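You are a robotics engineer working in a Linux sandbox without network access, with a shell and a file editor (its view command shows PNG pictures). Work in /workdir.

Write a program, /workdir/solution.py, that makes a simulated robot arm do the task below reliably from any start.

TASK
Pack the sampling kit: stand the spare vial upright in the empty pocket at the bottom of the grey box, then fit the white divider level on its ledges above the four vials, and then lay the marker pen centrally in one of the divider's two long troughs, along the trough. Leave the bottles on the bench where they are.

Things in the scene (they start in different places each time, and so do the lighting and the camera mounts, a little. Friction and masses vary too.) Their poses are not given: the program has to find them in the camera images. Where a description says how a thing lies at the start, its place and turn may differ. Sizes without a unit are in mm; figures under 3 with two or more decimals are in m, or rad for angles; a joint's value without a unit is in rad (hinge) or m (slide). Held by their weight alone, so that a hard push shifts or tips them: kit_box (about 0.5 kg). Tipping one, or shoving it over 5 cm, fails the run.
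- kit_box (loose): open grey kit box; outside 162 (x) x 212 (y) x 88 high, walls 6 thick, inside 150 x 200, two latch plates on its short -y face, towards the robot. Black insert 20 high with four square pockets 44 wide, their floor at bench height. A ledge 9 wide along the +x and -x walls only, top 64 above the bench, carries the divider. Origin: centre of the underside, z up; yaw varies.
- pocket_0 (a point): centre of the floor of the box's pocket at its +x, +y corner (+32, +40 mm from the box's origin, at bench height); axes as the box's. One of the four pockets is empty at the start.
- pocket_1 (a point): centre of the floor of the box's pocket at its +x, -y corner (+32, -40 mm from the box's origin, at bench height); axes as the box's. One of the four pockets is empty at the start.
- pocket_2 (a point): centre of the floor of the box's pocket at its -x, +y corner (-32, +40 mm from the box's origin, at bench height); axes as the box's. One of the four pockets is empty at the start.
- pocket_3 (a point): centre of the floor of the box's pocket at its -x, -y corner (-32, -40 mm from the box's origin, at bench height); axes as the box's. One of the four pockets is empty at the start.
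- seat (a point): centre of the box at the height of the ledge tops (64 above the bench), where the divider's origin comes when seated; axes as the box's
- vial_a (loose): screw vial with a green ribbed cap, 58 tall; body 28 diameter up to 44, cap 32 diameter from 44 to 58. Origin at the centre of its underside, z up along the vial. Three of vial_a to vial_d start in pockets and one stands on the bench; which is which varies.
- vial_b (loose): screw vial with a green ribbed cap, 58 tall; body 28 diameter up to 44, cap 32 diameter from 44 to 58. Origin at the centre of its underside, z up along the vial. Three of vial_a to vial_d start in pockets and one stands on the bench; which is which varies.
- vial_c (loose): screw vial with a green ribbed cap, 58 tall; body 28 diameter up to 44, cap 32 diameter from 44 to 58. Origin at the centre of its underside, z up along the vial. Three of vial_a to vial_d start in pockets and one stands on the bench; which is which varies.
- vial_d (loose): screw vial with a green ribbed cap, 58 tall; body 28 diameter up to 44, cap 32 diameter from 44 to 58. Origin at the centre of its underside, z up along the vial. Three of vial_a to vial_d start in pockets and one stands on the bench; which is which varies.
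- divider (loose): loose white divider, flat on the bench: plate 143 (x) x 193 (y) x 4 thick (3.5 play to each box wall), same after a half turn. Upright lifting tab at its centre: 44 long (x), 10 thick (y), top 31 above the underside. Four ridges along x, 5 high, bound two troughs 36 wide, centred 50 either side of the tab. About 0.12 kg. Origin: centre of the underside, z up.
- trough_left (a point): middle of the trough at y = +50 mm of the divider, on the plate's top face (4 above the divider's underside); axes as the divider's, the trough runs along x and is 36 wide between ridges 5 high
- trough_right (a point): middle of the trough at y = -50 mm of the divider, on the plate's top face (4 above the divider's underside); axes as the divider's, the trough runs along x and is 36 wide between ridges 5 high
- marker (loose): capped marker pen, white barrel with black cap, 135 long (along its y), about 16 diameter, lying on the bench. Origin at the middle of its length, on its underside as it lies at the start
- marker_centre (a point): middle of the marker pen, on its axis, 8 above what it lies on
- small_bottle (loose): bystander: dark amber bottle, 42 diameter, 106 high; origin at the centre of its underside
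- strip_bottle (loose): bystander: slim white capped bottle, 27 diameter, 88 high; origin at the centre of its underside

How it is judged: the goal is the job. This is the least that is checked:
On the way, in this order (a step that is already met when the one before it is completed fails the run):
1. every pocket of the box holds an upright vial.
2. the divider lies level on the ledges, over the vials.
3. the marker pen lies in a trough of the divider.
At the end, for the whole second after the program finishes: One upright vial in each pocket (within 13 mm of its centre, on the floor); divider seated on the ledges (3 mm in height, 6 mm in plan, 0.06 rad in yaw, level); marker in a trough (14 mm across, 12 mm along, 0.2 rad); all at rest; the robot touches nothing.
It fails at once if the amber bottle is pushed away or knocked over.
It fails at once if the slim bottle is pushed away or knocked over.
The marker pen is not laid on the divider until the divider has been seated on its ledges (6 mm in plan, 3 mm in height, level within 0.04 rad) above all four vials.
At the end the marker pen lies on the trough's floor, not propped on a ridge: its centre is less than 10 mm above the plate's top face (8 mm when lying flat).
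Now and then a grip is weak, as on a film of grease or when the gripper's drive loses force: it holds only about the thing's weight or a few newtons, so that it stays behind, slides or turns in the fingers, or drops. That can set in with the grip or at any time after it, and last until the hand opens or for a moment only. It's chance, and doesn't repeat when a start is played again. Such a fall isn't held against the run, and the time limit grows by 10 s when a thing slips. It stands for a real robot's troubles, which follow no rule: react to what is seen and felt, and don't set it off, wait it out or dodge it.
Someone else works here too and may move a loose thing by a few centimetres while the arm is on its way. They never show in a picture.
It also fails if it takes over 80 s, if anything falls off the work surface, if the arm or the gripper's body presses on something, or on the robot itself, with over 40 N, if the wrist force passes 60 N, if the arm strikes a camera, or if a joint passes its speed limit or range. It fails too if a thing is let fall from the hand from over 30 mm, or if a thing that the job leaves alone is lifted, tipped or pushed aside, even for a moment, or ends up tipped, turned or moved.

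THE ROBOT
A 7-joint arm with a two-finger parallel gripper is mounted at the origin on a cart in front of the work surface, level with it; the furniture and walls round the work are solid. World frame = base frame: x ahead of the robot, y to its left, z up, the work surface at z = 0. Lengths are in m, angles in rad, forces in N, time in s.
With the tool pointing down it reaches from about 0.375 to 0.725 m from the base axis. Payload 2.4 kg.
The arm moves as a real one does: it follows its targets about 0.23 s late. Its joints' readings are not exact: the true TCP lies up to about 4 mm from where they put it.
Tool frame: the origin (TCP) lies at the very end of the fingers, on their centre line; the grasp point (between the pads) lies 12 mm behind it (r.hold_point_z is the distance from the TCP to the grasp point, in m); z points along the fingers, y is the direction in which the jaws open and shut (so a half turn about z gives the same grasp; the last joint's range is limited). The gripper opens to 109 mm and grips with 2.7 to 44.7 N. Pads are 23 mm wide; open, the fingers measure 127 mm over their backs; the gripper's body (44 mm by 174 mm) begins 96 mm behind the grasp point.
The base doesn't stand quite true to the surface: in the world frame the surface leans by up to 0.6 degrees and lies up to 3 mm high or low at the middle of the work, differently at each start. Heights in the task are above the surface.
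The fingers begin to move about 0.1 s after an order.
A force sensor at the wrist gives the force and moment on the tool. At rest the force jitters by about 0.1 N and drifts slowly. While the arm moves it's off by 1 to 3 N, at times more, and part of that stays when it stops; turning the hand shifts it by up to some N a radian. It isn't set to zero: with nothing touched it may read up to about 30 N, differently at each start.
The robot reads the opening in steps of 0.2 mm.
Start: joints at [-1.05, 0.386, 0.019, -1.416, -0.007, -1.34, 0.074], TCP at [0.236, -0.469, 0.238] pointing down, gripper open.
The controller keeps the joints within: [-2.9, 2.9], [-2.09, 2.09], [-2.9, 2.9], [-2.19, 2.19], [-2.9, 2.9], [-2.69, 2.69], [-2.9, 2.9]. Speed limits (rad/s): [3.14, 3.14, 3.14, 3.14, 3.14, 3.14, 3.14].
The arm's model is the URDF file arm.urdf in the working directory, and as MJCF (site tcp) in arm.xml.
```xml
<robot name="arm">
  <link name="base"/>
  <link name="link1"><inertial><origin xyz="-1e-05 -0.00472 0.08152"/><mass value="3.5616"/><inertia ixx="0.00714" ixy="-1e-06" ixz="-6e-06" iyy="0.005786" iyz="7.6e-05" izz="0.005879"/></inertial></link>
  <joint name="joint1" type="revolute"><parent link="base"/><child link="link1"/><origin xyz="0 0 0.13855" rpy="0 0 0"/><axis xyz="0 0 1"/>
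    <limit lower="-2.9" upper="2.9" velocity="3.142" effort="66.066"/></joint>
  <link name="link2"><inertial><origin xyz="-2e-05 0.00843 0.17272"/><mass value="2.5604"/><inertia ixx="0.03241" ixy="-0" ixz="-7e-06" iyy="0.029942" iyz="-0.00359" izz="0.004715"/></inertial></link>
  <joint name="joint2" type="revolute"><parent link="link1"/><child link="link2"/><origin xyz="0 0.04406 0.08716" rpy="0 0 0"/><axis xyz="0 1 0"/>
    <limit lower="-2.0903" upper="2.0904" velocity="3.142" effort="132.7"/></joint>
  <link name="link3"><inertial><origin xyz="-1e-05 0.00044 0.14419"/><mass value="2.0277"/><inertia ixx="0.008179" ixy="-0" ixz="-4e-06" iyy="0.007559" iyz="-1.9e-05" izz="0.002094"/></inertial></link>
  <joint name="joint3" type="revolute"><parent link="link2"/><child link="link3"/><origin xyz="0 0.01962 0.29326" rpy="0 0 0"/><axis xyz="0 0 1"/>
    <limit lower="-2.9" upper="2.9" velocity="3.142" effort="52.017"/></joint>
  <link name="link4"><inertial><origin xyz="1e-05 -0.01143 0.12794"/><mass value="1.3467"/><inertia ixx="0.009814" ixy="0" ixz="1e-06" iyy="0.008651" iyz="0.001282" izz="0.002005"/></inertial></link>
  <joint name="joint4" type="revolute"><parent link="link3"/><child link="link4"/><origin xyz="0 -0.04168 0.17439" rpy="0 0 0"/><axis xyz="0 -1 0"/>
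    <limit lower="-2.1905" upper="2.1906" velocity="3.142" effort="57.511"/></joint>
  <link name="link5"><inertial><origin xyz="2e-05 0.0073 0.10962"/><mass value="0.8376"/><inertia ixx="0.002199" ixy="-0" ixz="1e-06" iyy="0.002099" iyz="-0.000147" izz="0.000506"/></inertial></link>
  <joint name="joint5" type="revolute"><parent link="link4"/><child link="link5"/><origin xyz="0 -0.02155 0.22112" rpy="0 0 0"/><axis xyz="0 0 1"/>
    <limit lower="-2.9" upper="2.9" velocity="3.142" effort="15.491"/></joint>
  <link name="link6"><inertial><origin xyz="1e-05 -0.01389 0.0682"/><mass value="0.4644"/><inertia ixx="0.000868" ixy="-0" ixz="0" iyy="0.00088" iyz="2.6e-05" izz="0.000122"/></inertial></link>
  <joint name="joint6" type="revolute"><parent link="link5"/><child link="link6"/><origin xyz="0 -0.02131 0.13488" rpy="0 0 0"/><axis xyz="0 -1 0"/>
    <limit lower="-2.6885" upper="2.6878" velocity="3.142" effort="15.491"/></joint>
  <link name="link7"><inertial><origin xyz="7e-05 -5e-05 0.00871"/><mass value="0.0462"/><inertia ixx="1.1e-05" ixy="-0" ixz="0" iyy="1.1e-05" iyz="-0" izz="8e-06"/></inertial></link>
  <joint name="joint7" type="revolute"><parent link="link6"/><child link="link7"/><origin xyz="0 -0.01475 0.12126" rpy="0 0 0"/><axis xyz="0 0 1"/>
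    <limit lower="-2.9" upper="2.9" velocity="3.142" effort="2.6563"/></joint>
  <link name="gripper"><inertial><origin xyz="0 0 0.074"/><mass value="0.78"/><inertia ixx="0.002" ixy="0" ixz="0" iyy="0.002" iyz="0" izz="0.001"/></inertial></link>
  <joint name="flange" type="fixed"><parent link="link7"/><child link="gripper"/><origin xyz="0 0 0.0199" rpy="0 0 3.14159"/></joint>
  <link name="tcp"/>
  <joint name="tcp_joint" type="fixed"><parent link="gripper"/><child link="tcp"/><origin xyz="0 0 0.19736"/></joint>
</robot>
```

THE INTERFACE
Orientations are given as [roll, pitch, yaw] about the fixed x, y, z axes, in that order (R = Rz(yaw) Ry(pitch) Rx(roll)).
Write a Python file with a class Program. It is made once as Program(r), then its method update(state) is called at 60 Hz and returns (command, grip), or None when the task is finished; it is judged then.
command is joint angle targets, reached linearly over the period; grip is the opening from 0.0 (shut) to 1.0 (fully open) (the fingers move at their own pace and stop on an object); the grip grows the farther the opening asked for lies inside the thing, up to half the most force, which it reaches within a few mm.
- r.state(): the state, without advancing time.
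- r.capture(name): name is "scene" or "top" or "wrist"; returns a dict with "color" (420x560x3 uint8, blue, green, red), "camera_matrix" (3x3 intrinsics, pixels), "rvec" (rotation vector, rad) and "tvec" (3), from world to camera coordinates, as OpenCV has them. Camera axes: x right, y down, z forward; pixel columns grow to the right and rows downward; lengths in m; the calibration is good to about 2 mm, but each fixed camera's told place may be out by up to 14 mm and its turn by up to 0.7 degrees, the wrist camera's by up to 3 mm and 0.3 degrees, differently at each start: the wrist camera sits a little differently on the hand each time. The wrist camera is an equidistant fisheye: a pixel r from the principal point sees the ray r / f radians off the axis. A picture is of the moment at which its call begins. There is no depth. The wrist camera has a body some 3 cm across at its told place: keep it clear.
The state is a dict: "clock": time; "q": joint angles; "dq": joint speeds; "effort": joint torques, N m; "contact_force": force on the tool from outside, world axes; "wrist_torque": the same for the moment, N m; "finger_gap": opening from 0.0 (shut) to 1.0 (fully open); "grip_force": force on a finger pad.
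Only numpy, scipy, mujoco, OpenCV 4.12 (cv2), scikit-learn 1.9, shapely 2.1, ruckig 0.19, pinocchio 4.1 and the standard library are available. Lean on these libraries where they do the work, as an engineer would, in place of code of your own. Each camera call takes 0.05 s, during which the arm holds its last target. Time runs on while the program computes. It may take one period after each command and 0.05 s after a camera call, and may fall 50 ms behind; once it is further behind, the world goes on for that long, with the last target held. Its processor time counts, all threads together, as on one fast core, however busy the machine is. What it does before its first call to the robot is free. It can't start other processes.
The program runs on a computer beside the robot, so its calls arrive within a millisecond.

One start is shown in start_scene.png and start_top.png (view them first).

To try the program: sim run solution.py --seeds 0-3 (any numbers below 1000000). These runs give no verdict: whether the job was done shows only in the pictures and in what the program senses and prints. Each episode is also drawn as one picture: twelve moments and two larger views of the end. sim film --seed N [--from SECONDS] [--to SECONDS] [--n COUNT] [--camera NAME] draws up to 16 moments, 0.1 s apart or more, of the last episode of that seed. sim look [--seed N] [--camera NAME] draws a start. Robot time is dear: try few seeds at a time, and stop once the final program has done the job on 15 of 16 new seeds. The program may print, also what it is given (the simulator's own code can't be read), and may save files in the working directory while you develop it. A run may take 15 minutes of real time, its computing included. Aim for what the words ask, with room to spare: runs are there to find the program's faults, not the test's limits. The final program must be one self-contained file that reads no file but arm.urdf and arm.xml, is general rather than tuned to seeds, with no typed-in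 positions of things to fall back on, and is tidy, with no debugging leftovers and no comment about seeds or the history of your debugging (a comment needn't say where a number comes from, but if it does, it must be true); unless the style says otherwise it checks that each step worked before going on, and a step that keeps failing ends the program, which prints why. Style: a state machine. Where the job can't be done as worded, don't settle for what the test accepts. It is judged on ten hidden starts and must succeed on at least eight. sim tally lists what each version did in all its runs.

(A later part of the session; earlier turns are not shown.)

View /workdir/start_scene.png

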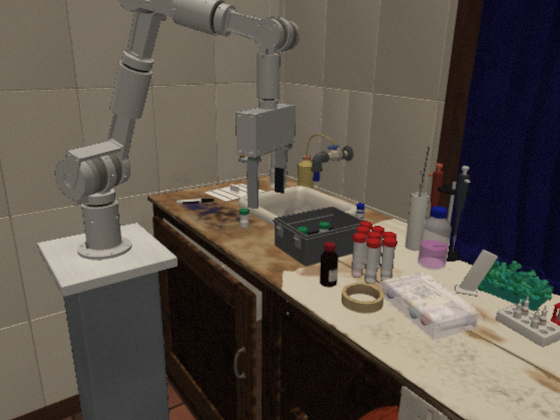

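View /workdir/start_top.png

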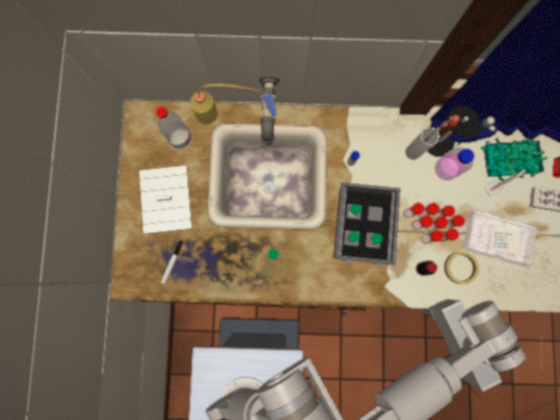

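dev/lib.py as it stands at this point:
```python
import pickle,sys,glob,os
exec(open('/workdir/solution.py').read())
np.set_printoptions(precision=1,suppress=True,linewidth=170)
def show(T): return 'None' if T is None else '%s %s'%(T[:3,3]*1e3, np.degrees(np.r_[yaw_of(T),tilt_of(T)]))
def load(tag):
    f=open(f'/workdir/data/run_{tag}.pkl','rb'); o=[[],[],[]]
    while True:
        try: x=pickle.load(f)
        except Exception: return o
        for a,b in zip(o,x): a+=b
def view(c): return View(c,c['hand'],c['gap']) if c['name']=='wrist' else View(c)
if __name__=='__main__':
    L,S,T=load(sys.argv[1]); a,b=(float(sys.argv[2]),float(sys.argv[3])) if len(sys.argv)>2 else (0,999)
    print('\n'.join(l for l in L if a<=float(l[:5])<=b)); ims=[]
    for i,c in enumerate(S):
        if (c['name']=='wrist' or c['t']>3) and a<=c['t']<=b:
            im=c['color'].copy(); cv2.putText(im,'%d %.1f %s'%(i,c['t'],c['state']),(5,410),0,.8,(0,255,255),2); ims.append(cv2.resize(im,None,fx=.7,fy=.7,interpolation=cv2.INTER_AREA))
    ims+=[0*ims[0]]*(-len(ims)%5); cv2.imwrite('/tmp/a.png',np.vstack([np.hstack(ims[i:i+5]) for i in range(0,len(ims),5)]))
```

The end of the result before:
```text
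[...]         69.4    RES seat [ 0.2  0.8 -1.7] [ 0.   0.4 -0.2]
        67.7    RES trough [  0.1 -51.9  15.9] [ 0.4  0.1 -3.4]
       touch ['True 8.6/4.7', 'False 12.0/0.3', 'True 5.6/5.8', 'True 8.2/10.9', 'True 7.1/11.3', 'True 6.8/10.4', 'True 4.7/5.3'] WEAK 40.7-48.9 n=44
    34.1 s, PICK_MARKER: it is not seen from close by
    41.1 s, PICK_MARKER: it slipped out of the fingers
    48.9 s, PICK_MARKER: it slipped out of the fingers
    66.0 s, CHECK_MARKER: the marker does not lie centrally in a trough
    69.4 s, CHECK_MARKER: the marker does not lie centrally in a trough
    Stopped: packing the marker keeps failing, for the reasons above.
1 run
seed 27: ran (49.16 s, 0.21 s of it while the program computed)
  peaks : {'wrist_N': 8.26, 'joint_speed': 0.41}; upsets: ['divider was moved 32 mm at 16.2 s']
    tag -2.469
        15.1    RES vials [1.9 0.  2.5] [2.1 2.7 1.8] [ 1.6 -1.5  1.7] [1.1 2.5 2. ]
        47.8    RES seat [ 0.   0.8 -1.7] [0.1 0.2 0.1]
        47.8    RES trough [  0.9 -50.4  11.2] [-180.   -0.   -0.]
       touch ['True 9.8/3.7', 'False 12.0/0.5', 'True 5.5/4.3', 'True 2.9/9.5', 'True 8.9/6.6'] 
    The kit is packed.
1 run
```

```bash
cd /workdir; python3 dev/lib.py -2.469 30 40;  python3 dev/lib.py 1.849 30 99; python3 - <<'E'
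import sys; sys.path.insert(0,'/workdir/dev')
from lib import *
ims=[]
for tag in ('-3.437','1.849'):
    L,S,T=load(tag); v=view(S[0]); m=v.locate([marker_shape],[pose((*BENCH_MIDDLE,.008),a) for a in np.radians(range(0,360,5))],BENCH_REACH,FROM_AFAR); print(tag,show(m))
    print([l for l in L if 'rest' in l][1], show([c for c in S if c['state']=='FIND_DIVIDER'][0]['pose']))
    ims.append(cv2.resize(v.colour[130:330,80:280],None,fx=4,fy=4,interpolation=cv2.INTER_CUBIC))
cv2.imwrite('/tmp/b.png',np.hstack(ims))
E
```

View /tmp/a.png

View /tmp/b.png

```text
 30.6 shot 17 wrist [ 537.3 -264.7  146.4] [-93.9   0.2  -0.1]
 30.6    div [ 547.9 -325.8   62.9] [-93.9   0.2  -0.2]
 30.6    box [ 547.8 -325.7    0.7] [-93.9   0.1  -0.2]
 30.6    RES seat [-0.1  0.3 -1.9] [-0.  0. -0.]
 30.6 == FIND_MARKER gap 30.1 force 0.0
 33.0 shot 18 wrist [359.1 309.4 145.4] [56.7  0.  -0.1]
 33.0    rest [354.4 315.3   7.6] [-123.5   -0.     0. ]
 33.0    RES trough [-626.2 -237.   -56.5] [-29.6  -0.2  -0.2]
 33.0 == PICK_MARKER gap 42.0 force 0.0
 34.2 shot 19 wrist [355.  315.4  33.6] [56.5  0.6 -0. ]
 34.2    rest [354.3 314.6   8.2] [-123.4   -0.     0. ]
 35.8 touch True after 2.9 of 16.0, peak 9.5
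 37.0 shot 20 wrist [354.2 314.7   7.3] [56.6  0.6  0. ]
 37.0    held True [ 0.7 -3.   2.1] [-179.9    0.     1.2]
 37.8 shot 21 wrist [354.3 314.7  26.7] [56.6  0.6  0. ]
 37.8    held True [ 0.7 -3.1  2.2] [-179.8    0.     1.6]
 37.8 == PLACE_MARKER gap 15.0 force 22.3
 30.3 shot 17 wrist [ 472.6 -276.4  144.9] [-87.8  -0.3  -0.2]
 30.3    div [ 490.5 -336.8   62.6] [-87.9  -0.3  -0.3]
 30.3    box [ 489.8 -337.     0.4] [-87.8  -0.4  -0.3]
 30.3    RES seat [ 0.1  0.7 -1.8] [-0.   0.6 -0.3]
 30.3 == FIND_MARKER gap 30.1 force 0.0
 32.8 shot 18 wrist [346.3 344.3 145.3] [-8.9 11.4  0. ]
 32.8    rest [358.3 359.3   4.4] [-8.6 -0.  -0. ]
 32.8    RES trough [-700.9 -106.5  -53.3] [79.2 -0.3  0.4]
 32.8 == PICK_MARKER gap 42.0 force 0.0
 34.1 shot 19 wrist [358.6 361.   30.2] [-8.6 18.3 -0.1]
 34.1    rest None
 34.1 == RECOVER gap 42.0 force 0.0
 35.7 == FIND_MARKER gap 42.0 force 0.0
 35.8 shot 20 wrist [358.3 360.3 143.8] [-8.7 18.3  0. ]
 35.8    anywhere [358.5 358.4   5.8] [-8.2 -0.7 -3.3]
 35.8    RES trough [-700.  -106.4  -51.8] [79.6  3.  -0.4]
 35.8 == PICK_MARKER gap 42.0 force 0.0
 37.2 shot 21 wrist [359.2 360.5  32.2] [-8.7 17.9 -3.4]
 37.2    rest [358.5 357.7   5.1] [-8.7 -0.6 -3.3]
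 39.2 touch True after 8.2 of 16.0, peak 10.9
 40.6 shot 22 wrist [358.  359.6   2.7] [-9.2 17.8 -3.3]
 40.6    held True [-0.1  0.1  1.8] [ 0.1  0.  -2.5]
 41.1 == RECOVER gap 7.6 force 1.1
 42.9 == FIND_MARKER gap 24.0 force 0.0
 43.7 shot 23 wrist [359.6 359.8 145.2] [-9.8 17.8 -0.1]
 43.7    anywhere [357.9 359.8   5.5] [-8.1 -0.2 -2.8]
 43.7    RES trough [-701.4 -106.9  -52.2] [79.8  2.5  0.1]
 43.7 == PICK_MARKER gap 42.0 force 0.0
 45.1 shot 24 wrist [358.6 361.7  31.6] [-8.5 18.6 -2.8]
 45.1    rest [357.7 359.4   4.1] [-8.7 -0.2 -2.8]
 47.1 touch True after 7.1 of 16.0, peak 11.3
 48.5 shot 25 wrist [357.4 360.7   2.8] [-9.2 18.5 -2.7]
 48.5    held True [0.5 0.1 1.5] [ 0.   0.  -2.9]
 48.9 == RECOVER gap 8.0 force 0.7
 50.8 == FIND_MARKER gap 24.0 force 0.0
 51.5 shot 26 wrist [358.6 361.3 145.2] [-9.6 18.9 -0.1]
 51.5    anywhere [357.9 361.6   4.5] [-8.1 -0.5 -2.9]
 51.5    RES trough [-703.2 -106.9  -53.1] [79.8  2.6 -0.3]
 51.5 == PICK_MARKER gap 42.0 force 0.0
 52.9 shot 27 wrist [358.7 363.6  30.7] [-8.6 19.7 -3. ]
 52.9    rest [357.8 360.9   3.7] [-8.8 -0.5 -2.9]
 54.8 touch True after 6.8 of 16.0, peak 10.4
 56.2 shot 28 wrist [358.3 361.3   2.8] [-9.5 18.9 -2.9]
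 56.2    held True [0.9 0.  1.4] [ 0.2  0.  -2.8]
 57.1 shot 29 wrist [358.2 362.3  23.2] [-9.3 19.  -3. ]
 57.1    held True [0.9 0.  1.4] [ 0.2  0.  -2.9]
 57.1 == PLACE_MARKER gap 13.1 force 21.9
 61.5 shot 30 wrist [ 440.3 -336.6  122.3] [-88.1   2.5  -0.3]
 61.5    held True [0.9 0.  1.5] [ 0.4  0.  -2.7]
 61.5    div [ 490.8 -336.8   63.4] [-87.9  -0.4  -0.3]
 63.5 touch True after 4.7 of 16.0, peak 5.3
 64.6 == CHECK_MARKER gap 29.9 force 0.0
 66.0 shot 31 wrist [ 471.9 -277.1  145.7] [-87.8  -0.4  -0.4]
 66.0    rest None
 66.0    div [ 490.5 -336.7   62.8] [-88.   -0.4  -0.3]
 66.0    box [ 489.8 -337.1    0.2] [-87.8  -0.4  -0.4]
 66.0    RES seat [ 0.1  0.8 -1.6] [-0.1  0.4 -0.3]
 66.0 == RECOVER gap 30.1 force 0.0
 66.5 == FIND_MARKER gap 30.1 force 0.0
 67.7 shot 32 wrist [ 441.5 -337.7  145. ] [-87.7  -0.4  -0. ]
 67.7    anywhere [ 438.6 -338.6   78.4] [-87.6  -3.7  -0.5]
 67.7    RES trough [  0.1 -51.9  15.9] [ 0.4  0.1 -3.4]
 67.7 == CHECK_MARKER gap 42.0 force 0.0
 69.4 shot 33 wrist [ 471.7 -276.9  144.4] [-87.8  -0.4  -0.4]
 69.4    rest None
 69.4    div [ 490.5 -336.8   62.8] [-87.9  -0.4  -0.4]
 69.4    box [ 489.9 -337.1    0.4] [-87.9  -0.4  -0.5]
 69.4    RES seat [ 0.2  0.8 -1.7] [ 0.   0.4 -0.2]
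 69.4 == FAILED gap 42.0 force 0.0
-3.437 [546.  385.1   8. ] [175.2  -0.   -0. ]
 16.9    rest [535.  241.9   0.6] [91.3 -0.  -0. ] [543.4 253.5   0. ] [91.8  0.  -0. ]
1.849 [346.5 344.6   8. ] [-8.9 -0.  -0. ]
 16.7    rest [533.1 288.3  -4.9] [-7.9 -0.  -0. ] [519.1 274.   -0. ] [-7.6 -0.   0. ]
```

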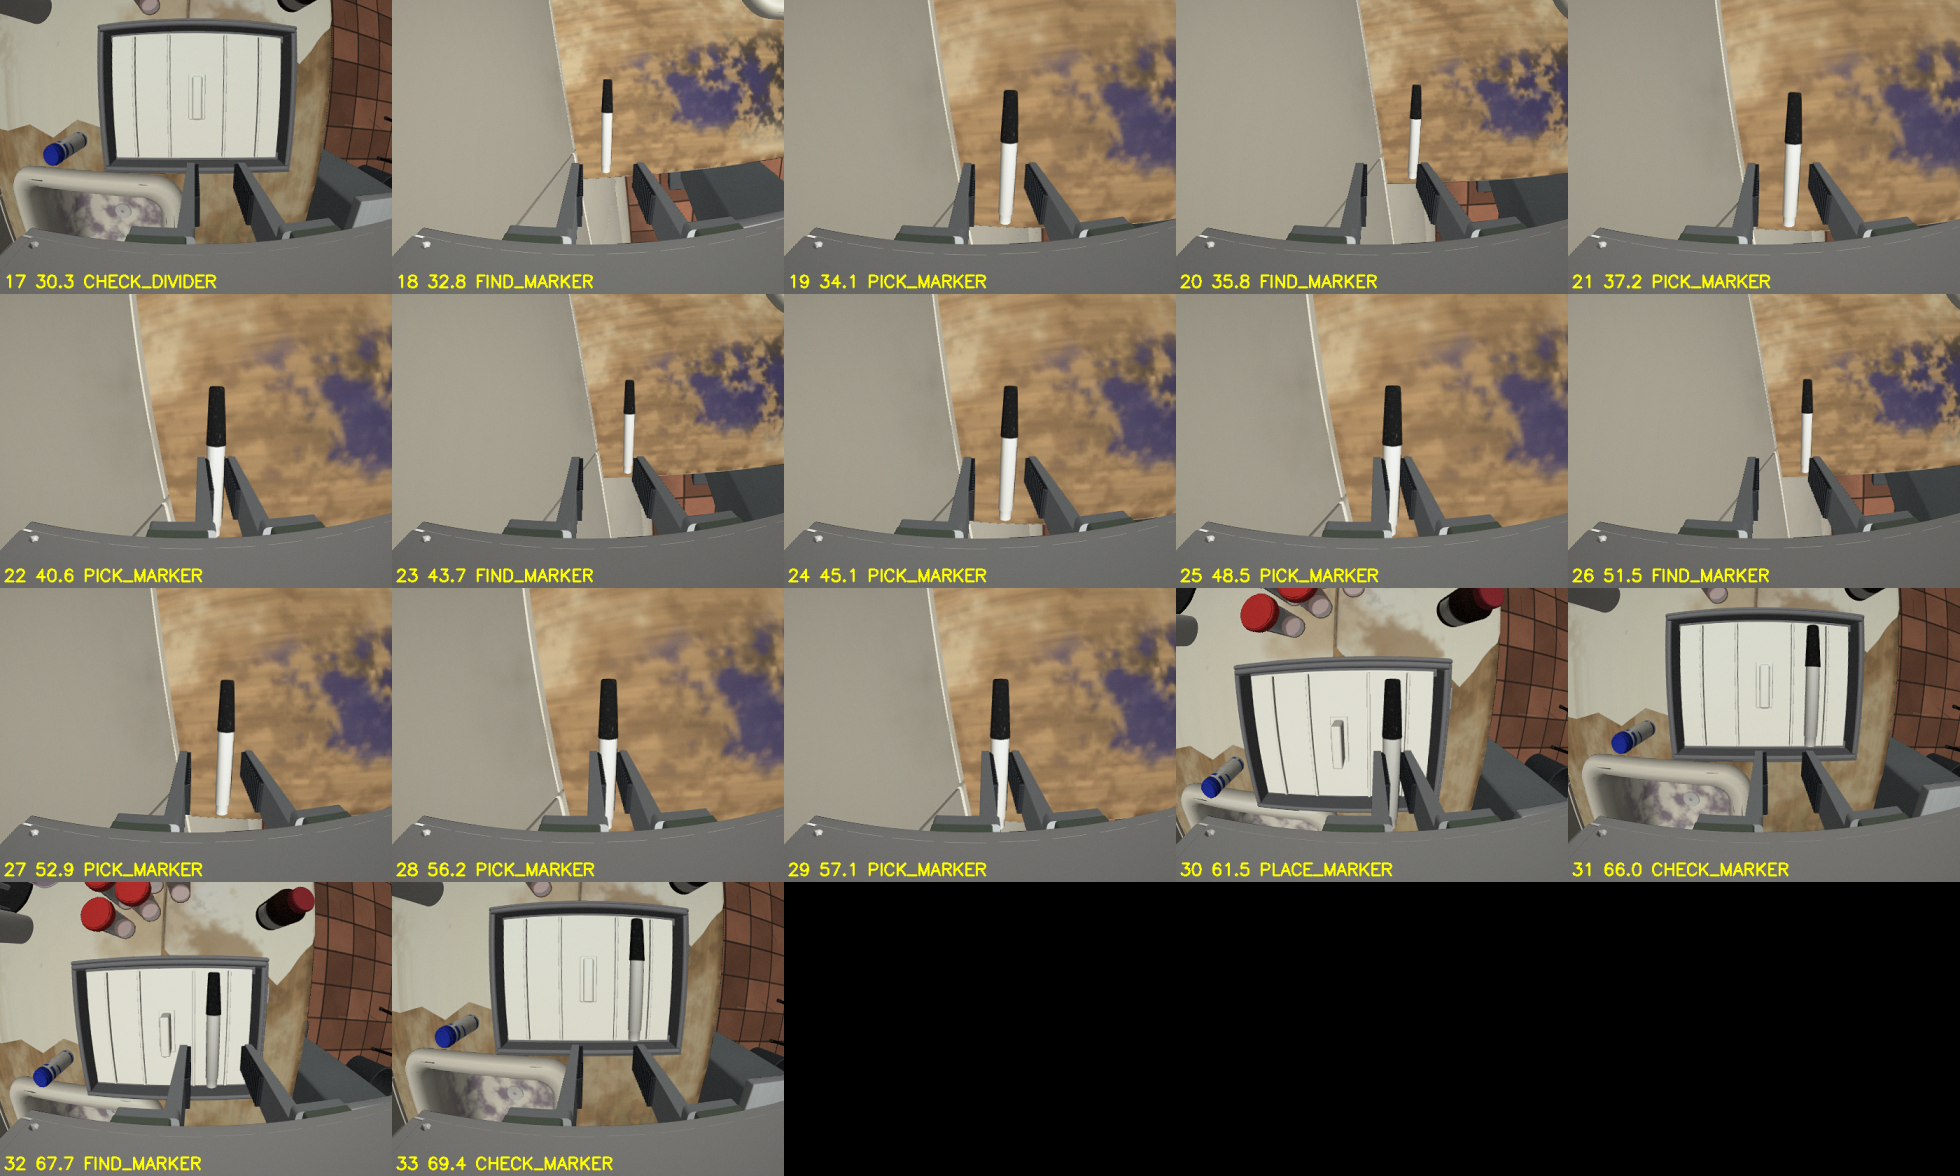

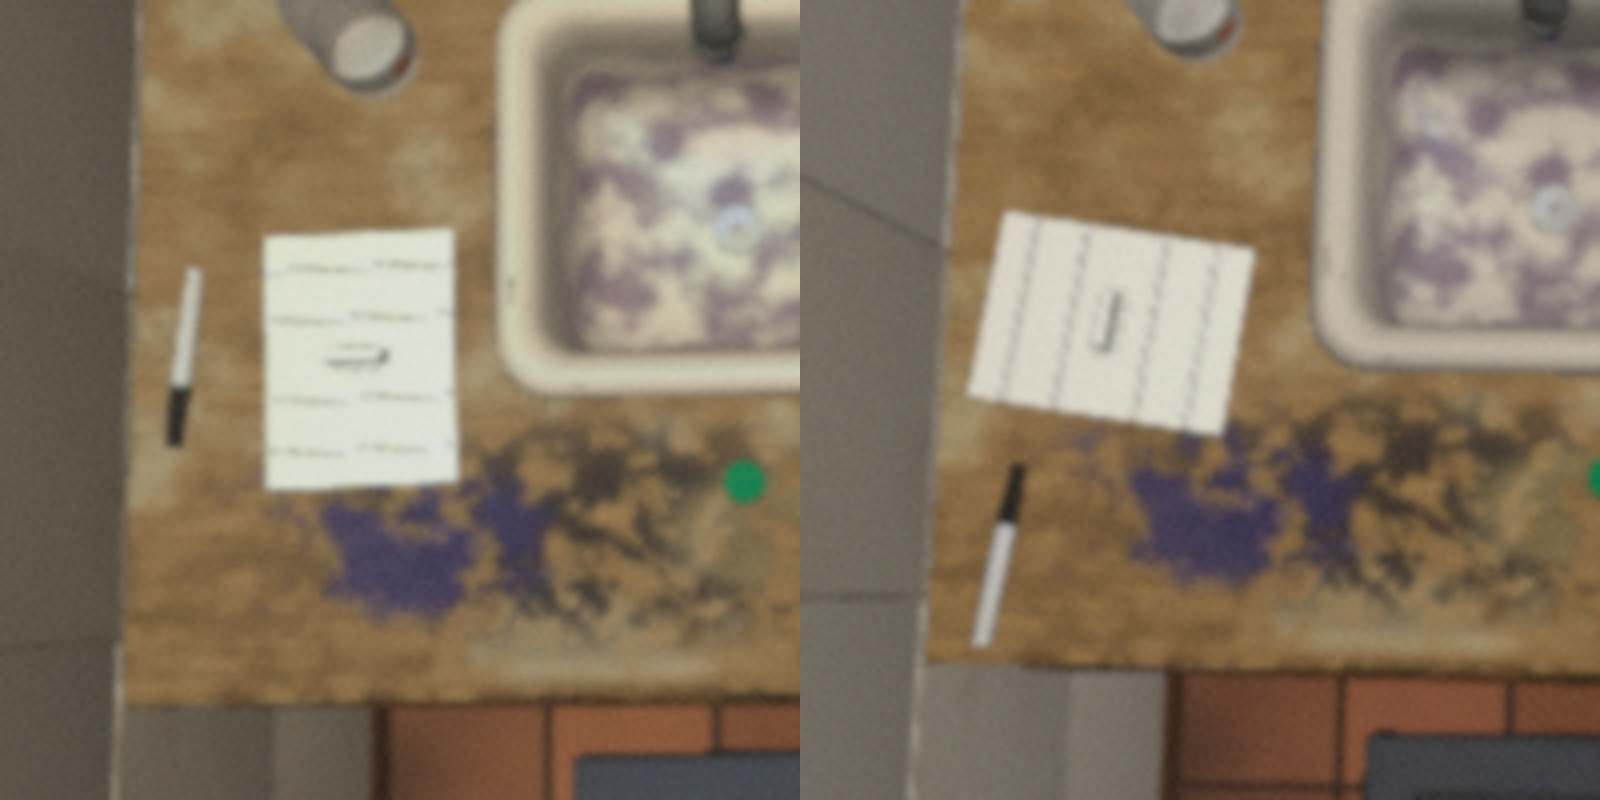

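```bash
cd /workdir; python3 - <<'E'
import sys; sys.path.insert(0,'/workdir/dev')
from lib import *
L,S,T=load('1.849'); ims=[]
for i,sh in ((19,marker_shape),(31,marker_shape_on_white),(33,marker_shape_on_white)):
    v=view(S[i]); g=S[i]['pose']; print(i,show(g))
    for G in v.search(sh,[g@pose(yaw=y) for y in np.arange(-.6,.61,.04)],.07,3)[::-1]:
        P,s=v.fit(sh,G,LYING_FLAT); print('  ',show(G),show(P),s)
    im=cv2.resize(v.colour,None,fx=4,fy=4,interpolation=cv2.INTER_CUBIC)
    for p in v.project(apply(P,sh(apply(inv(P),v.eye))[0])): cv2.circle(im,tuple((p*4+1.5).round().astype(int).tolist()),2,(0,0,255),-1)
    ims.append(im[120:1440,1050:1550])
cv2.imwrite('/tmp/a.png',np.hstack(ims))
E
```

View /tmp/a.png

```text
19 [358.3 359.3   4.4] [-8.6 -0.  -0. ]
   [358.3 356.3   4.4] [-6.4 -0.  -0. ] [358.3 358.9   2.2] [-9.1 -0.  -0. ] 0.6911764705882353
   [358.3 359.3   4.4] [-10.9  -0.   -0. ] [358.3 358.9   2.7] [-9.2 -0.  -0. ] 0.6764705882352942
   [358.3 359.3   4.4] [-8.6 -0.  -0. ] [358.3 358.9   2.3] [-9.2 -0.  -0. ] 0.6911764705882353
31 [ 440.8 -338.6   75.1] [-87.9  -0.4  -0.3]
   [ 389.8 -350.6   75.1] [-90.1  -0.4  -0.3] [ 390.4 -350.3   74.2] [-87.9  -0.4  -0.3] 0.4411764705882353
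   [ 389.8 -350.6   75.1] [-85.6  -0.4  -0.3] [ 390.2 -350.3   74.6] [-87.3  -0.4  -0.3] 0.4411764705882353
   [ 389.8 -350.6   75.1] [-87.9  -0.4  -0.3] [ 390.3 -350.3   74.4] [-87.3  -0.4  -0.3] 0.45588235294117646
33 [ 438.6 -338.6   78.4] [-87.6  -3.7  -0.5]
   [ 390.6 -350.6   78.4] [-89.8  -3.7  -0.5] [ 392.6 -348.6   77.3] [-87.5  -3.7  -0.5] 0.45588235294117646
   [ 390.6 -350.6   78.4] [-85.3  -3.7  -0.5] [ 391.2 -348.9   77.6] [-86.   -3.7  -0.5] 0.4852941176470588
   [ 393.6 -350.6   78.4] [-87.6  -3.7  -0.5] [ 393.1 -348.6   77.9] [-87.2  -3.7  -0.5] 0.47058823529411764
```

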